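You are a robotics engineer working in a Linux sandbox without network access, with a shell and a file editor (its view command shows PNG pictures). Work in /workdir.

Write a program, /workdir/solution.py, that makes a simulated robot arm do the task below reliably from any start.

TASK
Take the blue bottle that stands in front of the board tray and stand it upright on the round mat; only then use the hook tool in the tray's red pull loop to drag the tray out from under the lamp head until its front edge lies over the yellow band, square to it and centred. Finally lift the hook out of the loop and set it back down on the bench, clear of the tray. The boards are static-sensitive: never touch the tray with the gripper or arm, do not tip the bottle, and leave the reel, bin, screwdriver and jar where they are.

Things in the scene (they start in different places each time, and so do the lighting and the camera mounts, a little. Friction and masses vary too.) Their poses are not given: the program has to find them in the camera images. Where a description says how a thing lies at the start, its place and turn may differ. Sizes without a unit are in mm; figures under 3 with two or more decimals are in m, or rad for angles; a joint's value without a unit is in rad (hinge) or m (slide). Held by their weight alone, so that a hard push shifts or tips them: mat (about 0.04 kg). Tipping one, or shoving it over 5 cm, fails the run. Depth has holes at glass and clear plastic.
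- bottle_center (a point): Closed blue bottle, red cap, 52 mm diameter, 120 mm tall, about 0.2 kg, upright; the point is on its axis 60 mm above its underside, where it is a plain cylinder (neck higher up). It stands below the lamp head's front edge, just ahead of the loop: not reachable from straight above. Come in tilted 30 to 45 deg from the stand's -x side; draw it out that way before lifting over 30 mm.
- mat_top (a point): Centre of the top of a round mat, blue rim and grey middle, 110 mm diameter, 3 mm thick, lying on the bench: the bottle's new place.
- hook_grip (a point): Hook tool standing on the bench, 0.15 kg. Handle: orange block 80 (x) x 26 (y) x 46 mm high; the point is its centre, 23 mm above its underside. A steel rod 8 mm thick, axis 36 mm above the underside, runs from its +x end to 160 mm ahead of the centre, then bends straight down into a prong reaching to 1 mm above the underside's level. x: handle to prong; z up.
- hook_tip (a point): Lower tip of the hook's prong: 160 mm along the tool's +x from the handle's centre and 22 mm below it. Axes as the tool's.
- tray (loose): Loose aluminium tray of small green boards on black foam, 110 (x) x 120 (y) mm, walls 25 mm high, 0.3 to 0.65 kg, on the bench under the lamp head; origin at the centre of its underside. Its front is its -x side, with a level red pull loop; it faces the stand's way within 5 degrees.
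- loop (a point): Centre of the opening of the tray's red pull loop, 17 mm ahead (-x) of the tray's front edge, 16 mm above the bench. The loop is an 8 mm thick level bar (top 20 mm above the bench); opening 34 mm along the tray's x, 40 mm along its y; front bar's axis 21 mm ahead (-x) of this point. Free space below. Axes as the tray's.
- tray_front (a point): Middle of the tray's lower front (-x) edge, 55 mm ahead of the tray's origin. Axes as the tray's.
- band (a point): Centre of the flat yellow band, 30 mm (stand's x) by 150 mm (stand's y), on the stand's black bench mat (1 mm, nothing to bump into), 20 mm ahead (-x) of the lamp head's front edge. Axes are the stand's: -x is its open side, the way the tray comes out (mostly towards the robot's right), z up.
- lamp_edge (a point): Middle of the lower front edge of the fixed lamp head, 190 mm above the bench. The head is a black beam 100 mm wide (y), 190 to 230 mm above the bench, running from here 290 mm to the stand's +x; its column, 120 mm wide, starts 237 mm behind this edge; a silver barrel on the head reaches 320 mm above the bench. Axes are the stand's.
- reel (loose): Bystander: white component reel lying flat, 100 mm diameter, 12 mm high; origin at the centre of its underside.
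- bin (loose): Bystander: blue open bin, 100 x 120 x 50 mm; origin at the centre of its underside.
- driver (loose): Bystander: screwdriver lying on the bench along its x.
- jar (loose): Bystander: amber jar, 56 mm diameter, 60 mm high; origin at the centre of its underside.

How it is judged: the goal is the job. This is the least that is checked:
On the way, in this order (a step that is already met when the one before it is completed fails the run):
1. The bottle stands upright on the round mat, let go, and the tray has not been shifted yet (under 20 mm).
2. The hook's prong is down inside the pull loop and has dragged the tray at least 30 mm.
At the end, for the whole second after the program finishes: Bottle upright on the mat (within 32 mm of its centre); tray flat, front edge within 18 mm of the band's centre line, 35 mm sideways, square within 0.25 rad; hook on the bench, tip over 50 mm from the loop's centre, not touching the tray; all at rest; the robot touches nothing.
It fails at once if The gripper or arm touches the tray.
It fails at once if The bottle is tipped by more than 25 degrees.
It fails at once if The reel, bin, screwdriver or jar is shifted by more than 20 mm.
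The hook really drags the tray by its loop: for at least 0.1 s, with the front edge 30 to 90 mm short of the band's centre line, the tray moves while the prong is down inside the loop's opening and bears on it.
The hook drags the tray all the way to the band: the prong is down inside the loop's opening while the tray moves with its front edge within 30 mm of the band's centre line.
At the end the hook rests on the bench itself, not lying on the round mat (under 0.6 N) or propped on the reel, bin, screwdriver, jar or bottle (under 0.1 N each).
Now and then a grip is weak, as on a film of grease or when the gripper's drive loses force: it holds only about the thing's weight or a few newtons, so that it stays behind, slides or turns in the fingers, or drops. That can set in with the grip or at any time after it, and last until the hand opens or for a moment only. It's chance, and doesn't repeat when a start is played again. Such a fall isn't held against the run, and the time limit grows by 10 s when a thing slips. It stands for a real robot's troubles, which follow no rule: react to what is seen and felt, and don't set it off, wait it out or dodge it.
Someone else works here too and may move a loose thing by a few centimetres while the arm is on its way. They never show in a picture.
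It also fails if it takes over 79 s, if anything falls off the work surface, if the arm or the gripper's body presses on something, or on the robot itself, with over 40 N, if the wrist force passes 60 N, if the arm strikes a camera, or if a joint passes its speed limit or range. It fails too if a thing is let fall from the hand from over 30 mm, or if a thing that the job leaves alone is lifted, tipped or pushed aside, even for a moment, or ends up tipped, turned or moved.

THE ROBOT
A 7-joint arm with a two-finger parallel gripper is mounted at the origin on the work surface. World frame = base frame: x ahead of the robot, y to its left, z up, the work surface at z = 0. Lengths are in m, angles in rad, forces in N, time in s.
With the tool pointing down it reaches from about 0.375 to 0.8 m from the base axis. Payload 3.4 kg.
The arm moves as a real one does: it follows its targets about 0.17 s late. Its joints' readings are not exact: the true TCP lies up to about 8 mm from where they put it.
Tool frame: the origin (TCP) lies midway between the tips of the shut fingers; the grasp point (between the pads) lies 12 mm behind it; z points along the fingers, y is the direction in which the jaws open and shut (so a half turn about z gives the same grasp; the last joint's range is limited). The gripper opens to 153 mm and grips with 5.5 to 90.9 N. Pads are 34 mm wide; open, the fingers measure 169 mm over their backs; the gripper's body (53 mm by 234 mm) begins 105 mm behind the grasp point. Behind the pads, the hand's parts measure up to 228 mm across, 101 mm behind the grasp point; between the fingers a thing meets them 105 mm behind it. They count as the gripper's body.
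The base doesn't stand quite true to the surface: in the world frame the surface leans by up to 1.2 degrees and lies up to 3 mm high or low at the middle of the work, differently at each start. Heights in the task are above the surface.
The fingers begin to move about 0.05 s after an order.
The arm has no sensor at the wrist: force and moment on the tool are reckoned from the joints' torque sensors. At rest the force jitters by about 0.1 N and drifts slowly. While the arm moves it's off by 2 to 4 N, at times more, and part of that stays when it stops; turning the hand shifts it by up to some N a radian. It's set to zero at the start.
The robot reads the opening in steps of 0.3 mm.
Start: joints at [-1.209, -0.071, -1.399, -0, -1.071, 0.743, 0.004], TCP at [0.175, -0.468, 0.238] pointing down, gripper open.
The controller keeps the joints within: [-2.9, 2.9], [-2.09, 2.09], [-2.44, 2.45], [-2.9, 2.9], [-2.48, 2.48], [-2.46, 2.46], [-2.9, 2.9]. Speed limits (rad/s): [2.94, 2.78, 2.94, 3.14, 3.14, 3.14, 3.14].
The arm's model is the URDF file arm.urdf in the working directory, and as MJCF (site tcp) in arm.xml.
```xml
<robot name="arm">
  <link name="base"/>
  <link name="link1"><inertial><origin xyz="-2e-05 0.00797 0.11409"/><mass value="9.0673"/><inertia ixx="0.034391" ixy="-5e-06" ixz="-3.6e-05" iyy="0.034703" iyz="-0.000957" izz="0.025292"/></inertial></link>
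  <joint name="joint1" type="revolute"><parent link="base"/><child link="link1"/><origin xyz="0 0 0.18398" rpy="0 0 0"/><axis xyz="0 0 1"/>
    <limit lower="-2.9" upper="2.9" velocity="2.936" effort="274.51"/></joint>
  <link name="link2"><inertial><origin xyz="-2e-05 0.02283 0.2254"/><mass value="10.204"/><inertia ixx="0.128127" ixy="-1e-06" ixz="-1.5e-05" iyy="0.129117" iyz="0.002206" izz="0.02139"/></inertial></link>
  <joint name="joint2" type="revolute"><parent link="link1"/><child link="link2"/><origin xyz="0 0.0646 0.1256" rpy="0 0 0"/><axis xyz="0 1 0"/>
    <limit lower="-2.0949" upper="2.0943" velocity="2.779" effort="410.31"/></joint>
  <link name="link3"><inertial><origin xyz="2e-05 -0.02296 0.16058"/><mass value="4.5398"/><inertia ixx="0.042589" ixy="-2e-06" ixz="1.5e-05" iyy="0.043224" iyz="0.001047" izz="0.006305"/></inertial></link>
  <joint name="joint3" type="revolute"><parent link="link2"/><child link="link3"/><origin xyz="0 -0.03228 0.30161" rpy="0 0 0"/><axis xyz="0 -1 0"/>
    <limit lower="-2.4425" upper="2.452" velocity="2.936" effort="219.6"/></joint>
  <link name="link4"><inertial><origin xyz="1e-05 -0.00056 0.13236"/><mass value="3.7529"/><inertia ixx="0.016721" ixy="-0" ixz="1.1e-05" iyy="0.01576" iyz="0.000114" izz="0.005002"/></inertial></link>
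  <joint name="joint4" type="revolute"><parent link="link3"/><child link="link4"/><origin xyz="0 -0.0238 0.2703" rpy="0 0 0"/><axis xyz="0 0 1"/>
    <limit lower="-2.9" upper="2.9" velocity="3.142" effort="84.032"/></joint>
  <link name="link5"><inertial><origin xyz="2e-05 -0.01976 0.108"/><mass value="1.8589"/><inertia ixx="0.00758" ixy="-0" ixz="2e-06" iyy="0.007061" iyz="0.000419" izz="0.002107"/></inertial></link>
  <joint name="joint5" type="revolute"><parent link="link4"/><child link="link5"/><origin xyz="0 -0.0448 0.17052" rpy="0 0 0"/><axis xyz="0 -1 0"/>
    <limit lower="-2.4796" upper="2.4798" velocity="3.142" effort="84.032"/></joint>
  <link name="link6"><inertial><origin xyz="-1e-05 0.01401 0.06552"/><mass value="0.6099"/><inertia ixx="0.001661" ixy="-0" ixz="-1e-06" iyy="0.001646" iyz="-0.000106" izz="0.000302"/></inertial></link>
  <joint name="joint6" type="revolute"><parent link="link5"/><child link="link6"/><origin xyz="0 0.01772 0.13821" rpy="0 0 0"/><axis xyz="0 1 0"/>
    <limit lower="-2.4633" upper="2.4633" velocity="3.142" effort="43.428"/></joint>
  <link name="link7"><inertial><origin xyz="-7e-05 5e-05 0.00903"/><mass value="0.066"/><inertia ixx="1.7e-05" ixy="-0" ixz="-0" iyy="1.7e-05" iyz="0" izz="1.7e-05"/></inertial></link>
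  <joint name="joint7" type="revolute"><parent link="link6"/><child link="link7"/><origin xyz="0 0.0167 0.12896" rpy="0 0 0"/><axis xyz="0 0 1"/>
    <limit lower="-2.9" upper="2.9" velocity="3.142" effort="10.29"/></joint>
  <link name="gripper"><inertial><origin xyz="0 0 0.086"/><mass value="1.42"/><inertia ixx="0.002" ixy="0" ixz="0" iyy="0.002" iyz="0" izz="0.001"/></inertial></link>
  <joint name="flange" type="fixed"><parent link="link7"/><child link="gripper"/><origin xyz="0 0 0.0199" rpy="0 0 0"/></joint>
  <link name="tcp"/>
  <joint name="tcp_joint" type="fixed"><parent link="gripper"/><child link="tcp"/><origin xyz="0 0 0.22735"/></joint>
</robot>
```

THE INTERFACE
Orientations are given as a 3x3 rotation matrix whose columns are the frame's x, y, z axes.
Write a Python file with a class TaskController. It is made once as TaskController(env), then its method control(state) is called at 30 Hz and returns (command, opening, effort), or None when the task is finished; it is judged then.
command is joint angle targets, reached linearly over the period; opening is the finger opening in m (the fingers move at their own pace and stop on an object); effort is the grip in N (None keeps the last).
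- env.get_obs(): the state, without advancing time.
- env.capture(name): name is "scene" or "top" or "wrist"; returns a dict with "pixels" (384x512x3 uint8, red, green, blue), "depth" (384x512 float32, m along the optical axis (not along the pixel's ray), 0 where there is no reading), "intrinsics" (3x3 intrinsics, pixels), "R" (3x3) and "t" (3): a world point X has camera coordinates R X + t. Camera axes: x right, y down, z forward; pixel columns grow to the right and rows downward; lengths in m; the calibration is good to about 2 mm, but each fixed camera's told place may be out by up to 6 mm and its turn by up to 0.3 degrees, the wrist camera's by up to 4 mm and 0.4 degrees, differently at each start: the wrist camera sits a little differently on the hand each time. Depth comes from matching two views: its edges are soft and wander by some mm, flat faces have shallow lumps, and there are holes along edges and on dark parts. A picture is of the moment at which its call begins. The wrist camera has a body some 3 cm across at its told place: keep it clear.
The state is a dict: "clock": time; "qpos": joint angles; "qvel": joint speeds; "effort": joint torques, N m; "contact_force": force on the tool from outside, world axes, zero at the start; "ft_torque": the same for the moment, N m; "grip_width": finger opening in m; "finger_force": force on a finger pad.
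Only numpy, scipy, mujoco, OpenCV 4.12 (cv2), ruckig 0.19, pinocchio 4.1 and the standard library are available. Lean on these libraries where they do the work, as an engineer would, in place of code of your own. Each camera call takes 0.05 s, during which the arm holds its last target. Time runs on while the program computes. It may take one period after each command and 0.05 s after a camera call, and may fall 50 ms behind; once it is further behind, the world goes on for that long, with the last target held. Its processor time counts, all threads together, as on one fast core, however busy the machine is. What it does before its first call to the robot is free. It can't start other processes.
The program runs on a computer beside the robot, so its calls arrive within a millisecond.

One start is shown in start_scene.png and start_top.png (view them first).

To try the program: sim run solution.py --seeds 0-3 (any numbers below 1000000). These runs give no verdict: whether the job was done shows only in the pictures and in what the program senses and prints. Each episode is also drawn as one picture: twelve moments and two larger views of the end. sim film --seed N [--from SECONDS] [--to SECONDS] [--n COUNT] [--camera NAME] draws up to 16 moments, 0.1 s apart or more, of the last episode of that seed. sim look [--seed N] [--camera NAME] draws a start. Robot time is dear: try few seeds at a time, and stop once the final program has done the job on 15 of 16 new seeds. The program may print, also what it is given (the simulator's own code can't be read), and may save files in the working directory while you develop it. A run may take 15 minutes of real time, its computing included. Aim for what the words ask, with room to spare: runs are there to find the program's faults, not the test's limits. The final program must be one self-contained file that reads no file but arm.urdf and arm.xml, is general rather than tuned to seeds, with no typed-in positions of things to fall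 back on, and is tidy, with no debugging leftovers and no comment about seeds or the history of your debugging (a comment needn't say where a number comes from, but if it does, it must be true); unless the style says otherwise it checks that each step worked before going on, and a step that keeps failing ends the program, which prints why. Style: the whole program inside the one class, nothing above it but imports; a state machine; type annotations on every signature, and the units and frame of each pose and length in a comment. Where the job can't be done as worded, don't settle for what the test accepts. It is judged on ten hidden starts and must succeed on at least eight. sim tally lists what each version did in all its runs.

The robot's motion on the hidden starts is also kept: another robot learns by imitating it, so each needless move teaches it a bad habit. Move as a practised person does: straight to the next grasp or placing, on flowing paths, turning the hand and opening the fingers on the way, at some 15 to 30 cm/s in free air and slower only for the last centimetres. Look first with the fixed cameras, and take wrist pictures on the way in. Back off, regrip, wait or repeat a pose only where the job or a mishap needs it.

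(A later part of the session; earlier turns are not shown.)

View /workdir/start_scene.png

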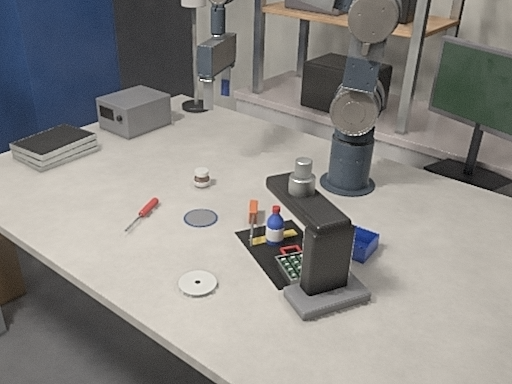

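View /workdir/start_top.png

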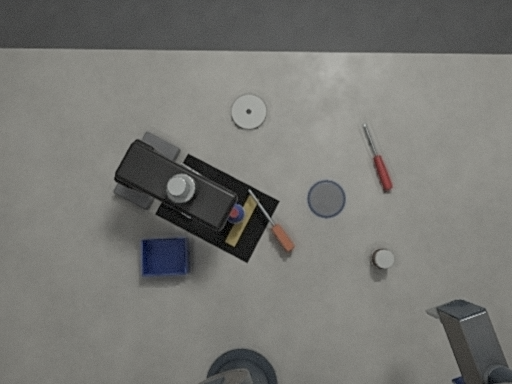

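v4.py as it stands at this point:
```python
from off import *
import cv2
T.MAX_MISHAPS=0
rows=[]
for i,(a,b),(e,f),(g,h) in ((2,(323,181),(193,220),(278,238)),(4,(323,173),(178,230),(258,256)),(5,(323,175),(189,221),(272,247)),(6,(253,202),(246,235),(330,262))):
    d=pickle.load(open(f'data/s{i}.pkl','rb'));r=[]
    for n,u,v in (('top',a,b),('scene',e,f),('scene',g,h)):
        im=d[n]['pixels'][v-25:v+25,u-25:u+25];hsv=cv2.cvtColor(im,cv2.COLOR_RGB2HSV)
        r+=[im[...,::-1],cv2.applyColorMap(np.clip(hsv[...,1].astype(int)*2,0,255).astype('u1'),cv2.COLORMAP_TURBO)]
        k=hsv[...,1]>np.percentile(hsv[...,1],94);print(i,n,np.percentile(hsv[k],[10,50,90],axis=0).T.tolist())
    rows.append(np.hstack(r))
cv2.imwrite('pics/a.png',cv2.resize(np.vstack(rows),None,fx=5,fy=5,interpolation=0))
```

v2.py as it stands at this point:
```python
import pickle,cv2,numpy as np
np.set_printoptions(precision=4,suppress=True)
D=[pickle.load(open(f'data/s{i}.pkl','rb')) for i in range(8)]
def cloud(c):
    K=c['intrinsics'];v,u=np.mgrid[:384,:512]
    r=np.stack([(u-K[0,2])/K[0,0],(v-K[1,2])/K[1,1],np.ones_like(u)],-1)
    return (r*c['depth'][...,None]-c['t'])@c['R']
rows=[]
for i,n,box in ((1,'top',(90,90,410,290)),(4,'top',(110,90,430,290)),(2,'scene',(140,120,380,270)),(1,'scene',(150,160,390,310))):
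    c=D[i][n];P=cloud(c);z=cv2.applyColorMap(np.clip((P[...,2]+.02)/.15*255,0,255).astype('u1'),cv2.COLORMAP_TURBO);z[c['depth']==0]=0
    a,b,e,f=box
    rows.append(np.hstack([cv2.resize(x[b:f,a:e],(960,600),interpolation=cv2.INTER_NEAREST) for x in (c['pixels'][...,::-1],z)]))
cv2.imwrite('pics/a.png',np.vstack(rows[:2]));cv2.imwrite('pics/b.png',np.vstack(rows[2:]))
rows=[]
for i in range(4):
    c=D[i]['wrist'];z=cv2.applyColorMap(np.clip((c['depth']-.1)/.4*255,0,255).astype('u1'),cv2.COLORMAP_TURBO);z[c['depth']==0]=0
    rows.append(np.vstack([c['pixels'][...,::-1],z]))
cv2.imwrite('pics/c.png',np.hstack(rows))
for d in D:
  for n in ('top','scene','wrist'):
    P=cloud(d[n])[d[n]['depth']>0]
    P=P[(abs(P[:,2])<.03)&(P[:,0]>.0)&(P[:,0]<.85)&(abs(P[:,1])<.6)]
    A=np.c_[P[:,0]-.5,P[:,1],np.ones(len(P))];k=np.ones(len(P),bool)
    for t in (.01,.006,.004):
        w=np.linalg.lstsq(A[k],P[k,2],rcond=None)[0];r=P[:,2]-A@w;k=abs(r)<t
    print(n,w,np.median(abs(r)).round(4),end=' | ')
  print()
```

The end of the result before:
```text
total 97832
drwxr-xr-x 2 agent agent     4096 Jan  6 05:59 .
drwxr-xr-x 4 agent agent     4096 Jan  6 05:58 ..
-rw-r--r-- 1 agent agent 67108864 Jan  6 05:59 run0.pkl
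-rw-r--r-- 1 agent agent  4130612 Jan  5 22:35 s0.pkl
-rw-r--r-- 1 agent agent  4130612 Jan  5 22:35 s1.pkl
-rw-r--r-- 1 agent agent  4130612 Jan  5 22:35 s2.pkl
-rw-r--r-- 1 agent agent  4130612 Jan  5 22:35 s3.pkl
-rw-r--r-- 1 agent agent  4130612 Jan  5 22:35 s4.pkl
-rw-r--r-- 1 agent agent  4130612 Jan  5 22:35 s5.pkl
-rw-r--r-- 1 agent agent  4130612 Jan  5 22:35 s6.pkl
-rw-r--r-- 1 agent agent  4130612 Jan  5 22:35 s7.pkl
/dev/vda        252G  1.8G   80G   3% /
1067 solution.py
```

```bash
cd /workdir; rm data/run0.pkl; python3 - <<'E'
s=open('wrap.txt').read()
s=s.replace("pickle.dump((s.log,s.spy.shots),open(f'data/r_{k}.pkl','wb')); open(f'data/r_{k}.txt','w').write('\\n'.join(s.txt)+'\\n')",
"os.makedirs(f'data/r_{k}',exist_ok=True); pickle.dump(s.log,open(f'data/r_{k}/log.pkl','wb')); open(f'data/r_{k}/txt','w').write('\\n'.join(s.txt)+'\\n')\n                for i,x in enumerate(s.spy.shots): pickle.dump(x,open(f'data/r_{k}/{i}.pkl','wb'))")
open('wrap.txt','w').write(s)
E
cat > dev.sh <<'E'
cat solution.py wrap.txt $2 > dev.py; sim run dev.py --seeds $1 | tee /tmp/out.txt
awk '/^seed/{s=$2;sub(":","",s)} /^ *key/{system("rm -rf data/run"s"; mv data/r_"$2" data/run"s)}' /tmp/out.txt
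E
bash dev.sh 3-4; cat data/run3/txt
```

```text
seed 3: ran (19.25 s)
  peaks (forces smoothed over 0.04 s; joint_speed as a share of its limit): {'wrist_N': 8.47, 'joint_speed': 0.58}; upsets: ['mat was moved 25 mm at 2.1 s']
  printed:
    Done: bottle 8 mm from the mat's centre, tray front (-1, 2) mm and -0.00 rad from the band, prong 80 mm from the loop.
    key 0.04327
seed 4: ran (18.45 s, 0.05 s of it while the program computed)
  peaks (forces smoothed over 0.04 s; joint_speed as a share of its limit): {'wrist_N': 7.17, 'joint_speed': 0.78}
  printed:
    Done: bottle 10 mm from the mat's centre, tray front (-0, 2) mm and -0.02 rad from the band, prong 77 mm from the loop.
    key 0.04321
seed 3 drawn, picture: /workdir/pics/film_11_3.png
seed 4 drawn, picture: /workdir/pics/film_11_4.png
2 run
0.00 === SURVEY [ 0.175  -0.4679  0.2498 -1.213  -0.0014]
0.05 #1 scene _find_band [0.5888 0.0855 1.295 ] floor [0. 0.] 0.0000
0.05 #1 scene _find_mat [ 0.6972 -0.1131] floor [0. 0.] 0.0000
0.05 #1 scene _find_mat [ 0.7024 -0.1063] floor [0. 0.] 0.0000
0.05 #1 scene _find_hook [ 0.5167 -0.0685  4.1132] floor [0. 0.] 0.0000
0.05 #1 scene _find_bottle [0.6052 0.116 ] floor [0. 0.] 0.0000
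0.18 === TAKE_BOTTLE [ 0.1801 -0.4673  0.2574 -1.2129 -0.0063]
0.18 #3 wrist _find_band None floor [-0.0085  0.0168] -0.0035
0.18 #3 wrist _find_bottle None floor [-0.0085  0.0168] -0.0035
0.50 #4 wrist _find_band None floor [-0.0088  0.0169] -0.0036
0.50 #4 wrist _find_bottle None floor [-0.0088  0.0169] -0.0036
0.82 #5 wrist _find_band None floor [-0.0117  0.0156] -0.0035
0.82 #5 wrist _find_bottle None floor [-0.0117  0.0156] -0.0035
1.13 #6 wrist _find_band None floor [-0.0149  0.0128] -0.0035
1.13 #6 wrist _find_bottle None floor [-0.0149  0.0128] -0.0035
1.45 #7 wrist _find_band None floor [-0.0168  0.0096] -0.0037
1.45 #7 wrist _find_bottle None floor [-0.0168  0.0096] -0.0037
1.77 #8 wrist _find_band [0.5748 0.0928 1.254 ] floor [-0.0177  0.006 ] -0.0040
1.77 #8 wrist _find_bottle None floor [-0.0177  0.006 ] -0.0040
2.08 #9 wrist _find_band None floor [-0.0159  0.0038] -0.0042
2.08 #9 wrist _find_bottle [0.5928 0.1156] floor [-0.0159  0.0038] -0.0042
2.40 #10 wrist _find_band None floor [-0.0122  0.0022] -0.0042
2.40 #10 wrist _find_bottle [0.5937 0.1147] floor [-0.0122  0.0022] -0.0042
2.72 #11 wrist _find_band [0.5789 0.0876 1.2717] floor [-0.0116 -0.0033] -0.0036
2.72 #11 wrist _find_bottle [0.5953 0.1133] floor [-0.0116 -0.0033] -0.0036
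3.03 #12 wrist _find_band None floor [-0.0108 -0.0063] -0.0034
3.03 #12 wrist _find_bottle [0.5964 0.1131] floor [-0.0108 -0.0063] -0.0034
3.35 #13 wrist _find_band None floor [-0.0105 -0.0063] -0.0035
3.35 #13 wrist _find_bottle [0.5974 0.113 ] floor [-0.0105 -0.0063] -0.0035
3.67 #14 wrist _find_band None floor [-0.0103 -0.0059] -0.0035
3.67 #14 wrist _find_bottle [0.5978 0.1132] floor [-0.0103 -0.0059] -0.0035
3.98 #15 wrist _find_band None floor [-0.0097 -0.0048] -0.0036
3.98 #15 wrist _find_bottle [0.5982 0.1133] floor [-0.0097 -0.0048] -0.0036
4.43 #16 wrist _find_cap [-0.0368 -0.0002 -0.046 ] floor [-0.0094 -0.0031] -0.0038
4.43 === PLACE_BOTTLE [0.5978 0.1128 0.0566 1.2713 0.6801]
4.48 #17 wrist _find_cap [-0.0368 -0.0001 -0.046 ] floor [-0.0095 -0.0038] -0.0037
4.48 #17 wrist _find_loop None floor [-0.0095 -0.0038] -0.0037
4.73 #18 wrist _find_cap [-0.0369  0.0002 -0.0463] floor [-0.0096 -0.0043] -0.0037
4.73 #18 wrist _find_loop None floor [-0.0096 -0.0043] -0.0037
5.05 #19 wrist _find_cap [-0.0369  0.0002 -0.0462] floor [-0.0093 -0.0038] -0.0038
5.05 #19 wrist _find_loop None floor [-0.0093 -0.0038] -0.0038
5.37 #20 wrist _find_cap [-0.037   0.0002 -0.0462] floor [-0.0098 -0.0023] -0.0038
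5.37 #20 wrist _find_loop [0.6049 0.177  1.2119] floor [-0.0098 -0.0023] -0.0038
5.68 #21 wrist _find_cap [-0.037   0.0001 -0.0462] floor [-0.0109 -0.0014] -0.0040
5.68 #21 wrist _find_loop [0.6042 0.1762 1.2173] floor [-0.0109 -0.0014] -0.0040
5.93 #22 scene _find_mat [ 0.6737 -0.0898] floor [-0.0109 -0.0014] -0.0043
6.02 #23 wrist _find_cap [-0.0369  0.0001 -0.0462] floor [-0.0118  0.0019] -0.0049
6.02 #23 wrist _find_loop [0.6039 0.175  1.2151] floor [-0.0118  0.0019] -0.0049
6.33 #24 wrist _find_cap [-0.0369  0.0002 -0.0461] floor [-0.0122  0.0014] -0.0053
6.33 #24 wrist _find_loop [0.6036 0.1743 1.2377] floor [-0.0122  0.0014] -0.0053
6.65 #25 wrist _find_cap [-0.0369  0.0001 -0.0462] floor [-0.0123  0.0017] -0.0052
6.65 #25 wrist _find_loop [0.6039 0.1746 1.2525] floor [-0.0123  0.0017] -0.0052
6.97 #26 wrist _find_cap [-0.0371  0.0002 -0.0461] floor [-0.0124  0.0014] -0.0051
6.97 #26 wrist _find_loop [0.6037 0.1748 1.2257] floor [-0.0124  0.0014] -0.0051
7.05 #27 scene _find_mat [ 0.6732 -0.0905] floor [-0.0124  0.0014] -0.0051
7.13 #28 top _find_hook [ 0.5071 -0.0671  4.1153] floor [-0.0124  0.0014] -0.0051
7.18 #29 scene _find_loop [0.6024 0.1765 1.2257] floor [-0.0124  0.0014] -0.0051
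7.33 === TAKE_HOOK [ 0.674  -0.0894  0.0582  1.2722  0.6803]
7.33 #29 scene _choose_grip [-1.     0.     0.005  0.033] floor [-0.0124  0.0014] -0.0051
8.60 #30 wrist _find_hook None floor [-0.0142  0.0014] -0.0043
8.92 #31 wrist _find_hook [ 0.5107 -0.069   4.1224] floor [-0.0158 -0.0009] -0.0028
9.23 #32 wrist _find_hook [ 0.5116 -0.0686  4.1146] floor [-0.0162 -0.002 ] -0.0025
9.55 #33 wrist _find_hook [ 0.5126 -0.0679  4.1228] floor [-0.0164 -0.0017] -0.0026
9.87 #34 wrist _find_hook [ 0.5131 -0.0676  4.1132] floor [-0.016  -0.0012] -0.0027
10.42 #35 wrist _find_grip [-1.      0.0149  0.005   0.0336] floor [-0.0163 -0.0013] -0.0027
10.42 === ENGAGE_LOOP [ 0.5093 -0.0729  0.0307  0.9729  0.0005]
10.47 #36 wrist _find_grip [-1.      0.0135  0.005   0.0336] floor [-0.0164 -0.0015] -0.0027
10.75 #37 wrist _find_grip [-1.      0.013   0.0051  0.0336] floor [-0.0162 -0.0013] -0.0027
11.07 #38 wrist _find_grip [-1.      0.0123  0.0049  0.0335] floor [-0.0162 -0.0012] -0.0027
11.38 #39 wrist _find_grip [-1.      0.0141  0.0048  0.0336] floor [-0.0151  0.0017] -0.0026
11.70 #40 wrist _find_grip [-1.      0.013   0.0047  0.0336] floor [-0.015   0.0037] -0.0024
12.02 #41 wrist _find_grip [-1.      0.0151  0.0049  0.0336] floor [-0.016   0.0059] -0.0022
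12.33 #42 wrist _find_grip [-1.      0.0121  0.0044  0.0336] floor [-0.0118  0.0061] -0.0023
12.65 #43 scene _find_loop [0.602  0.1763 1.217 ] floor [-0.0118  0.0061] -0.0023
12.70 #44 wrist _find_grip [-1.      0.0145  0.0042  0.0336] floor [-0.0075  0.0029] -0.0024
12.98 #45 wrist _find_grip [-1.      0.0101  0.0048  0.0336] floor [-0.0051  0.0014] -0.0024
13.27 === DRAG_TRAY [ 0.5595  0.0268  0.0584 -1.8613 -0.0015]
13.30 #46 wrist _find_grip [-1.      0.0141  0.005   0.0336] floor [-0.0045  0.0012] -0.0024
13.62 #47 wrist _find_grip [-1.      0.02    0.005   0.0336] floor [-0.0047  0.001 ] -0.0024
13.93 #48 wrist _find_grip [-1.      0.0141  0.0049  0.0335] floor [-0.0051  0.0012] -0.0025
14.25 #49 wrist _find_grip [-1.      0.0105  0.0049  0.0336] floor [-0.0061  0.0008] -0.0027
14.57 #50 wrist _find_grip [-1.      0.009   0.0048  0.0335] floor [-0.0065  0.0017] -0.0028
14.88 #51 wrist _find_grip [-1.      0.0145  0.0051  0.0336] floor [-0.0068  0.002 ] -0.0028
15.07 #52 top _find_loop None floor [-0.0068  0.002 ] -0.0028
15.12 #53 scene _find_loop [0.5719 0.0708 1.2695] floor [-0.0068  0.002 ] -0.0028
15.12 === STOW_HOOK [ 0.5246 -0.0888  0.0354 -1.8695 -0.0001]
15.12 #53 scene _free_spot [ 0.5339 -0.1602 -5.0115] floor [-0.0068  0.002 ] -0.0028
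15.20 #54 wrist _find_grip [-1.      0.0121  0.0053  0.0335] floor [-0.0068  0.0023] -0.0028
15.52 #55 wrist _find_grip [-1.      0.0137  0.0051  0.0335] floor [-0.0068  0.002 ] -0.0028
15.83 #56 wrist _find_grip [-1.      0.0116  0.005   0.0336] floor [-0.007  0.002] -0.0029
16.15 #57 wrist _find_grip [-1.      0.0127  0.005   0.0336] floor [-0.0073  0.0033] -0.0031
16.47 #58 wrist _find_grip [-1.      0.01    0.0051  0.0336] floor [-0.0074  0.0031] -0.0032
16.85 === INSPECT [ 0.5354 -0.1549  0.0306 -1.8692 -0.0003]
17.75 #59 wrist _find_hook [ 0.5333 -0.1611  1.2698] floor [-0.0073  0.0034] -0.0031
17.80 #60 top _find_loop None floor [-0.0073  0.0034] -0.0031
17.85 #61 scene _find_loop [0.5715 0.071  1.2681] floor [-0.0073  0.0034] -0.0031
17.90 #62 scene _find_bottle [ 0.666  -0.0879] floor [-0.0073  0.0034] -0.0031
17.90 === DONE [ 0.5347 -0.1551  0.0988 -1.87   -0.0003]
```

View /workdir/pics/film_11_3.png

View /workdir/pics/film_11_4.png

```bash
cd /workdir; cat > plot.py <<'E'
import pickle,sys,cv2,numpy as np
L=pickle.load(open(f'data/run{sys.argv[1]}/log.pkl','rb'))[:-1]
import mujoco
m=mujoco.MjModel.from_xml_path('arm.xml');d=mujoco.MjData(m);J=np.zeros((3,7));V=[]
for l in L:
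    d.qpos[:]=l[0]['qpos'];mujoco.mj_forward(m,d);mujoco.mj_jacSite(m,d,J,None,0);V.append(np.linalg.norm(J@l[0]['qvel']))
t=np.array([l[0]['clock'] for l in L]);g=lambda k:np.array([l[0][k] for l in L])
H=np.array([l[3] for l in L]);C=np.array([l[4] for l in L])
P=[('speed',np.array(V)[:,None]),('z',np.c_[H[:,2],C[:,2],g('grip_width')]),('F',g('contact_force')),('ff',g('finger_force')[:,None]),('qvel',g('qvel')),('q',g('qpos')),('cpu',np.array([l[5] for l in L])[:,None])]
im=np.full((len(P)*180,1700,3),255,'u1');col=[(0,0,220),(0,150,0),(220,0,0),(0,150,200),(200,0,200),(150,150,0),(0,0,0)]
X=lambda t:(60+t/L[-1][0]['clock']*1620)
for i,(n,y) in enumerate(P):
    lo,hi=y.min(),y.max()
    for s in range(int(t[-1])+1): cv2.line(im,(int(X(s)),i*180),(int(X(s)),i*180+175),(220,)*3);cv2.putText(im,str(s),(int(X(s)),i*180+178),0,.35,0)
    for k in range(y.shape[1]): cv2.polylines(im,[np.c_[X(t),i*180+170-(y[:,k]-lo)/(hi-lo)*155].astype('i4')],False,col[k],1,16)
    cv2.putText(im,f'{n} {lo:.3f}..{hi:.3f}',(2,i*180+12),0,.45,0)
cv2.imwrite('pics/a.png',im)
E
cat > sheet.py <<'E'
import pickle,sys,cv2,numpy as np
ims=[]
for a in sys.argv[1:]:
    r,i=a.split(':');n,o,x,s=pickle.load(open(f'data/run{r}/{i}.pkl','rb'));im=x['pixels'][...,::-1].copy()
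    cv2.putText(im,f"{a} {o['clock']:.2f} {s}",(3,378),0,.5,(0,255,255));ims.append(im)
while len(ims)%3: ims.append(ims[0]*0)
cv2.imwrite('pics/b.png',np.vstack([np.hstack(ims[i:i+3]) for i in range(0,len(ims),3)]))
E
python3 plot.py 4; python3 sheet.py 3:10 3:12 3:16 3:19 3:21 3:24 3:35 3:52 4:18; grep -v "_find_grip\|_cap" data/run4/txt | cut -c1-110
```

View /workdir/pics/a.png

View /workdir/pics/b.png

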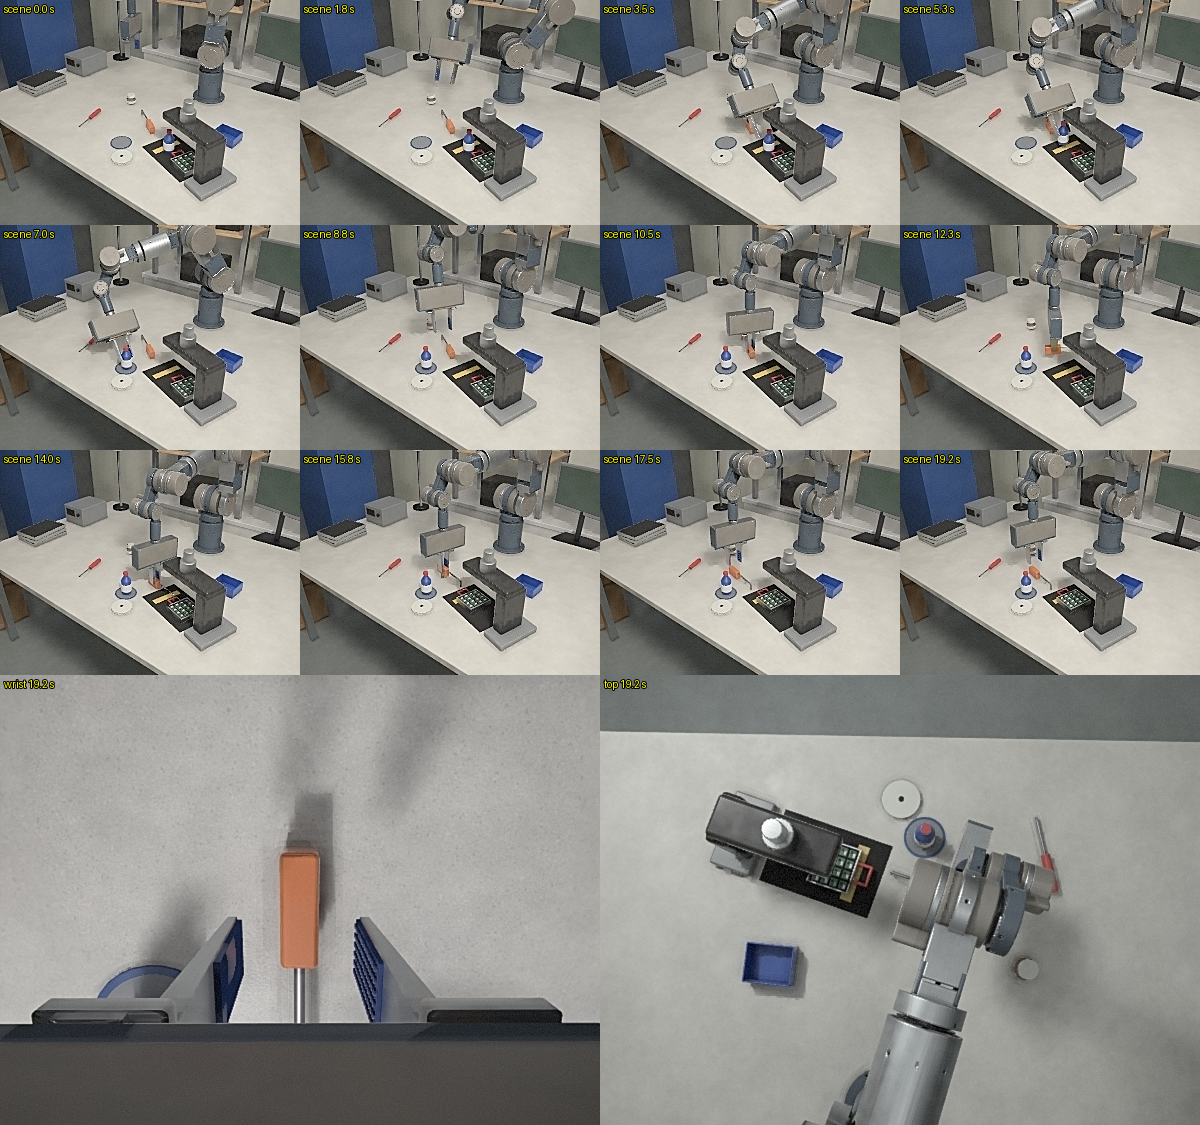

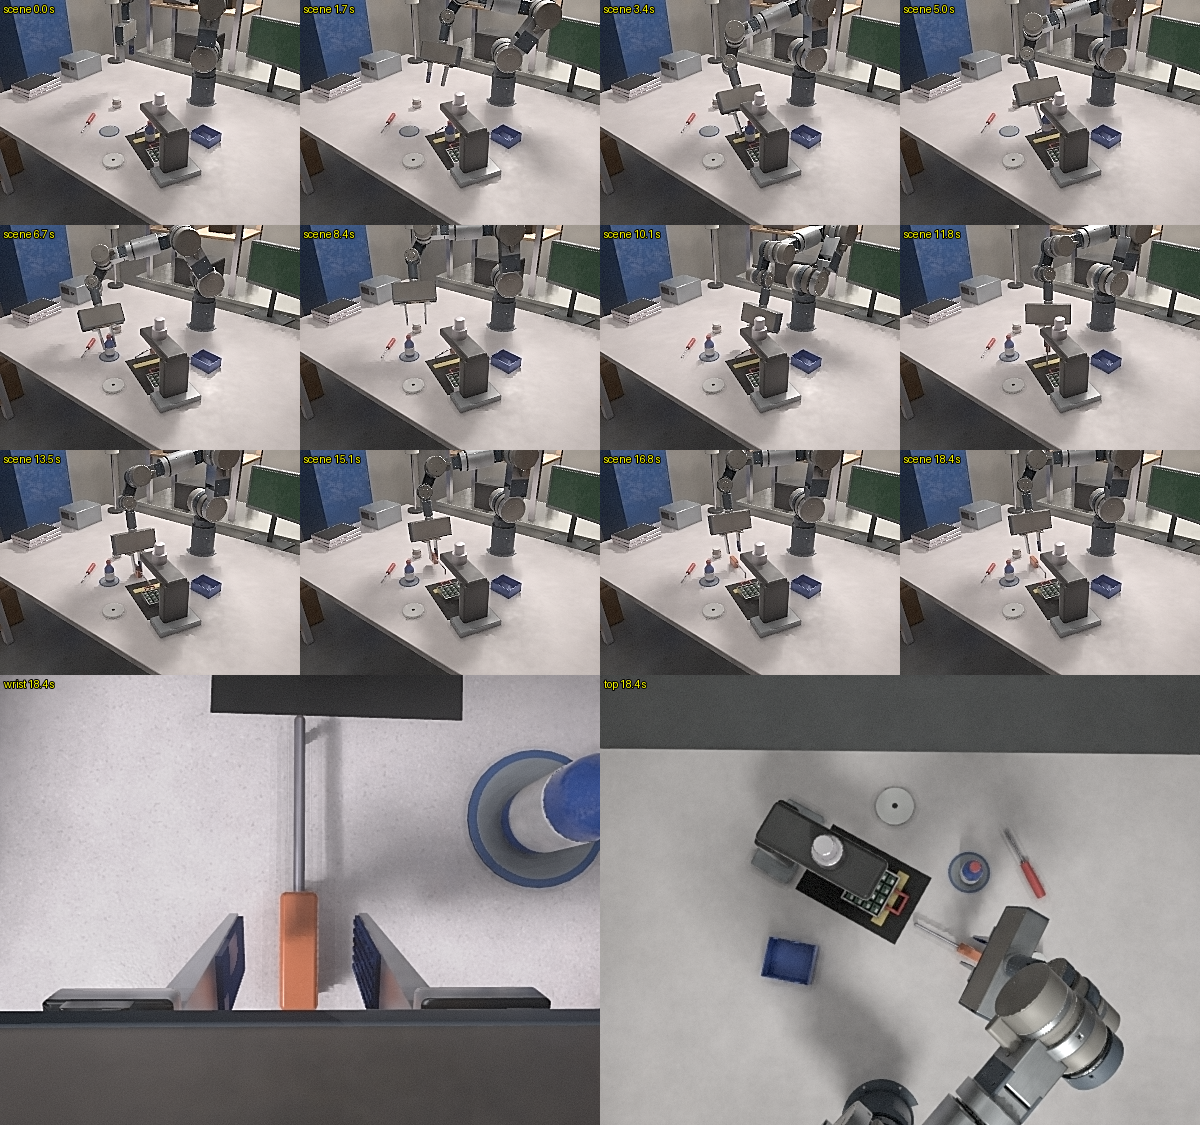

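```text
0.00 === SURVEY [ 0.175  -0.4679  0.2498 -1.2129 -0.0015]
0.05 #1 scene _find_band [ 0.5504 -0.011   1.0747] floor [0. 0.] 0.0000
0.05 #1 scene _find_mat [ 0.6205 -0.2165] floor [0. 0.] 0.0000
0.05 #1 scene _find_mat [ 0.6273 -0.2128] floor [0. 0.] 0.0000
0.05 #1 scene _find_hook [ 0.4232 -0.0498  6.184 ] floor [0. 0.] 0.0000
0.05 #1 scene _find_bottle [0.5671 0.0164] floor [0. 0.] 0.0000
0.18 === TAKE_BOTTLE [ 0.1718 -0.469   0.2453 -1.213  -0.001 ]
0.18 #3 wrist _find_band None floor [-0.01    0.0138] -0.0004
0.18 #3 wrist _find_bottle None floor [-0.01    0.0138] -0.0004
0.50 #4 wrist _find_band None floor [-0.0097  0.0136] -0.0004
0.50 #4 wrist _find_bottle None floor [-0.0097  0.0136] -0.0004
0.82 #5 wrist _find_band None floor [-0.013   0.0112] -0.0004
0.82 #5 wrist _find_bottle None floor [-0.013   0.0112] -0.0004
1.13 #6 wrist _find_band None floor [-0.0159  0.0076] -0.0006
1.13 #6 wrist _find_bottle None floor [-0.0159  0.0076] -0.0006
1.45 #7 wrist _find_band [ 0.5434 -0.0099  1.1175] floor [-0.0165  0.0038] -0.0010
1.45 #7 wrist _find_bottle None floor [-0.0165  0.0038] -0.0010
1.77 #8 wrist _find_band None floor [-0.0143  0.0012] -0.0012
1.77 #8 wrist _find_bottle [0.5589 0.0182] floor [-0.0143  0.0012] -0.0012
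2.08 #9 wrist _find_band None floor [-0.0105 -0.0005] -0.0011
2.08 #9 wrist _find_bottle [0.5598 0.018 ] floor [-0.0105 -0.0005] -0.0011
2.40 #10 wrist _find_band None floor [-0.0088 -0.0044] -0.0004
2.40 #10 wrist _find_bottle [0.5611 0.0173] floor [-0.0088 -0.0044] -0.0004
2.72 #11 wrist _find_band None floor [-0.0078 -0.0077] -0.0001
2.72 #11 wrist _find_bottle [0.562  0.0172] floor [-0.0078 -0.0077] -0.0001
3.03 #12 wrist _find_band None floor [-0.0076 -0.0082] -0.0002
3.03 #12 wrist _find_bottle [0.5627 0.0175] floor [-0.0076 -0.0082] -0.0002
3.35 #13 wrist _find_band None floor [-0.0073 -0.0083] -0.0003
3.35 #13 wrist _find_bottle [0.5631 0.0175] floor [-0.0073 -0.0083] -0.0003
3.67 #14 wrist _find_band None floor [-0.0064 -0.0073] -0.0004
3.67 #14 wrist _find_bottle [0.5634 0.0175] floor [-0.0064 -0.0073] -0.0004
4.08 === PLACE_BOTTLE [0.563  0.017  0.0596 1.1166 0.6799]
4.13 #16 wrist _find_loop None floor [-0.0062 -0.0066] -0.0005
4.38 #17 wrist _find_loop None floor [-0.0062 -0.0064] -0.0005
4.70 #18 wrist _find_loop None floor [-0.006  -0.0058] -0.0005
5.02 #19 wrist _find_loop None floor [-0.0063 -0.0056] -0.0005
5.33 #20 wrist _find_loop [0.5936 0.078  1.0573] floor [-0.0072 -0.004 ] -0.0007
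5.65 #21 wrist _find_loop [0.5925 0.0772 1.0366] floor [-0.0084 -0.0028] -0.0008
5.73 #22 scene _find_mat [ 0.6136 -0.2151] floor [-0.0084 -0.0028] -0.0008
5.95 #23 wrist _find_loop [0.5923 0.0763 1.0646] floor [-0.0081 -0.0006] -0.0013
6.27 #24 wrist _find_loop [0.592  0.0763 1.0743] floor [-0.0076 -0.0008] -0.0015
6.58 #25 wrist _find_loop [0.5921 0.0763 1.0771] floor [-0.0074 -0.0003] -0.0015
6.87 #26 scene _find_mat [ 0.6133 -0.2155] floor [-0.0074 -0.0003] -0.0015
6.95 #27 top _find_hook [ 0.4164 -0.0484  6.1886] floor [-0.0074 -0.0003] -0.0015
7.00 #28 scene _find_loop [0.5896 0.0799 1.1218] floor [-0.0074 -0.0003] -0.0015
7.15 === TAKE_HOOK [ 0.6138 -0.2154  0.0619  1.1178  0.68  ]
7.15 #28 scene _choose_grip [1.    0.26  0.005 0.033] floor [-0.0074 -0.0003] -0.0015
8.82 #29 wrist _find_hook None floor [-0.0147 -0.0018] -0.0011
9.13 #30 wrist _find_hook [ 0.4214 -0.0523  6.2002] floor [-0.0138 -0.0042] -0.0003
9.45 #31 wrist _find_hook [ 0.4225 -0.0521  6.2001] floor [-0.0123 -0.0049] -0.0001
9.77 #32 wrist _find_hook None floor [-0.0114 -0.0042] -0.0002
10.08 #33 wrist _find_hook None floor [-0.0116 -0.0039] -0.0002
10.63 === ENGAGE_LOOP [ 0.4282 -0.0526  0.0334 -0.0831  0.2617]
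11.78 #39 scene _find_loop [0.5906 0.0791 0.9967] floor [-0.0121 -0.0042] -0.0009
12.37 === DRAG_TRAY [ 0.5254 -0.0617  0.0581  1.1114  0.26  ]
14.23 #48 top _find_loop [ 0.5338 -0.0245  1.0985] floor [-0.0115 -0.0016] -0.0008
14.23 === STOW_HOOK [ 0.4632 -0.1746  0.0375  1.1175  0.26  ]
14.23 #48 top _free_spot [ 0.4069 -0.2216  1.1175] floor [-0.0115 -0.0016] -0.0008
16.00 === INSPECT [ 0.4103 -0.2157  0.0334  1.1186  0.2602]
16.90 #54 wrist _find_hook [ 0.4075 -0.2204  1.1167] floor [-0.0122 -0.0017] -0.0006
16.95 #55 top _find_loop None floor [-0.0122 -0.0017] -0.0006
17.00 #56 scene _find_loop None floor [-0.0122 -0.0017] -0.0006
17.05 #57 scene _find_bottle [ 0.6047 -0.2201] floor [-0.0122 -0.0017] -0.0006
17.05 === DONE [ 0.4092 -0.2154  0.1015  1.1175  0.2604]
```

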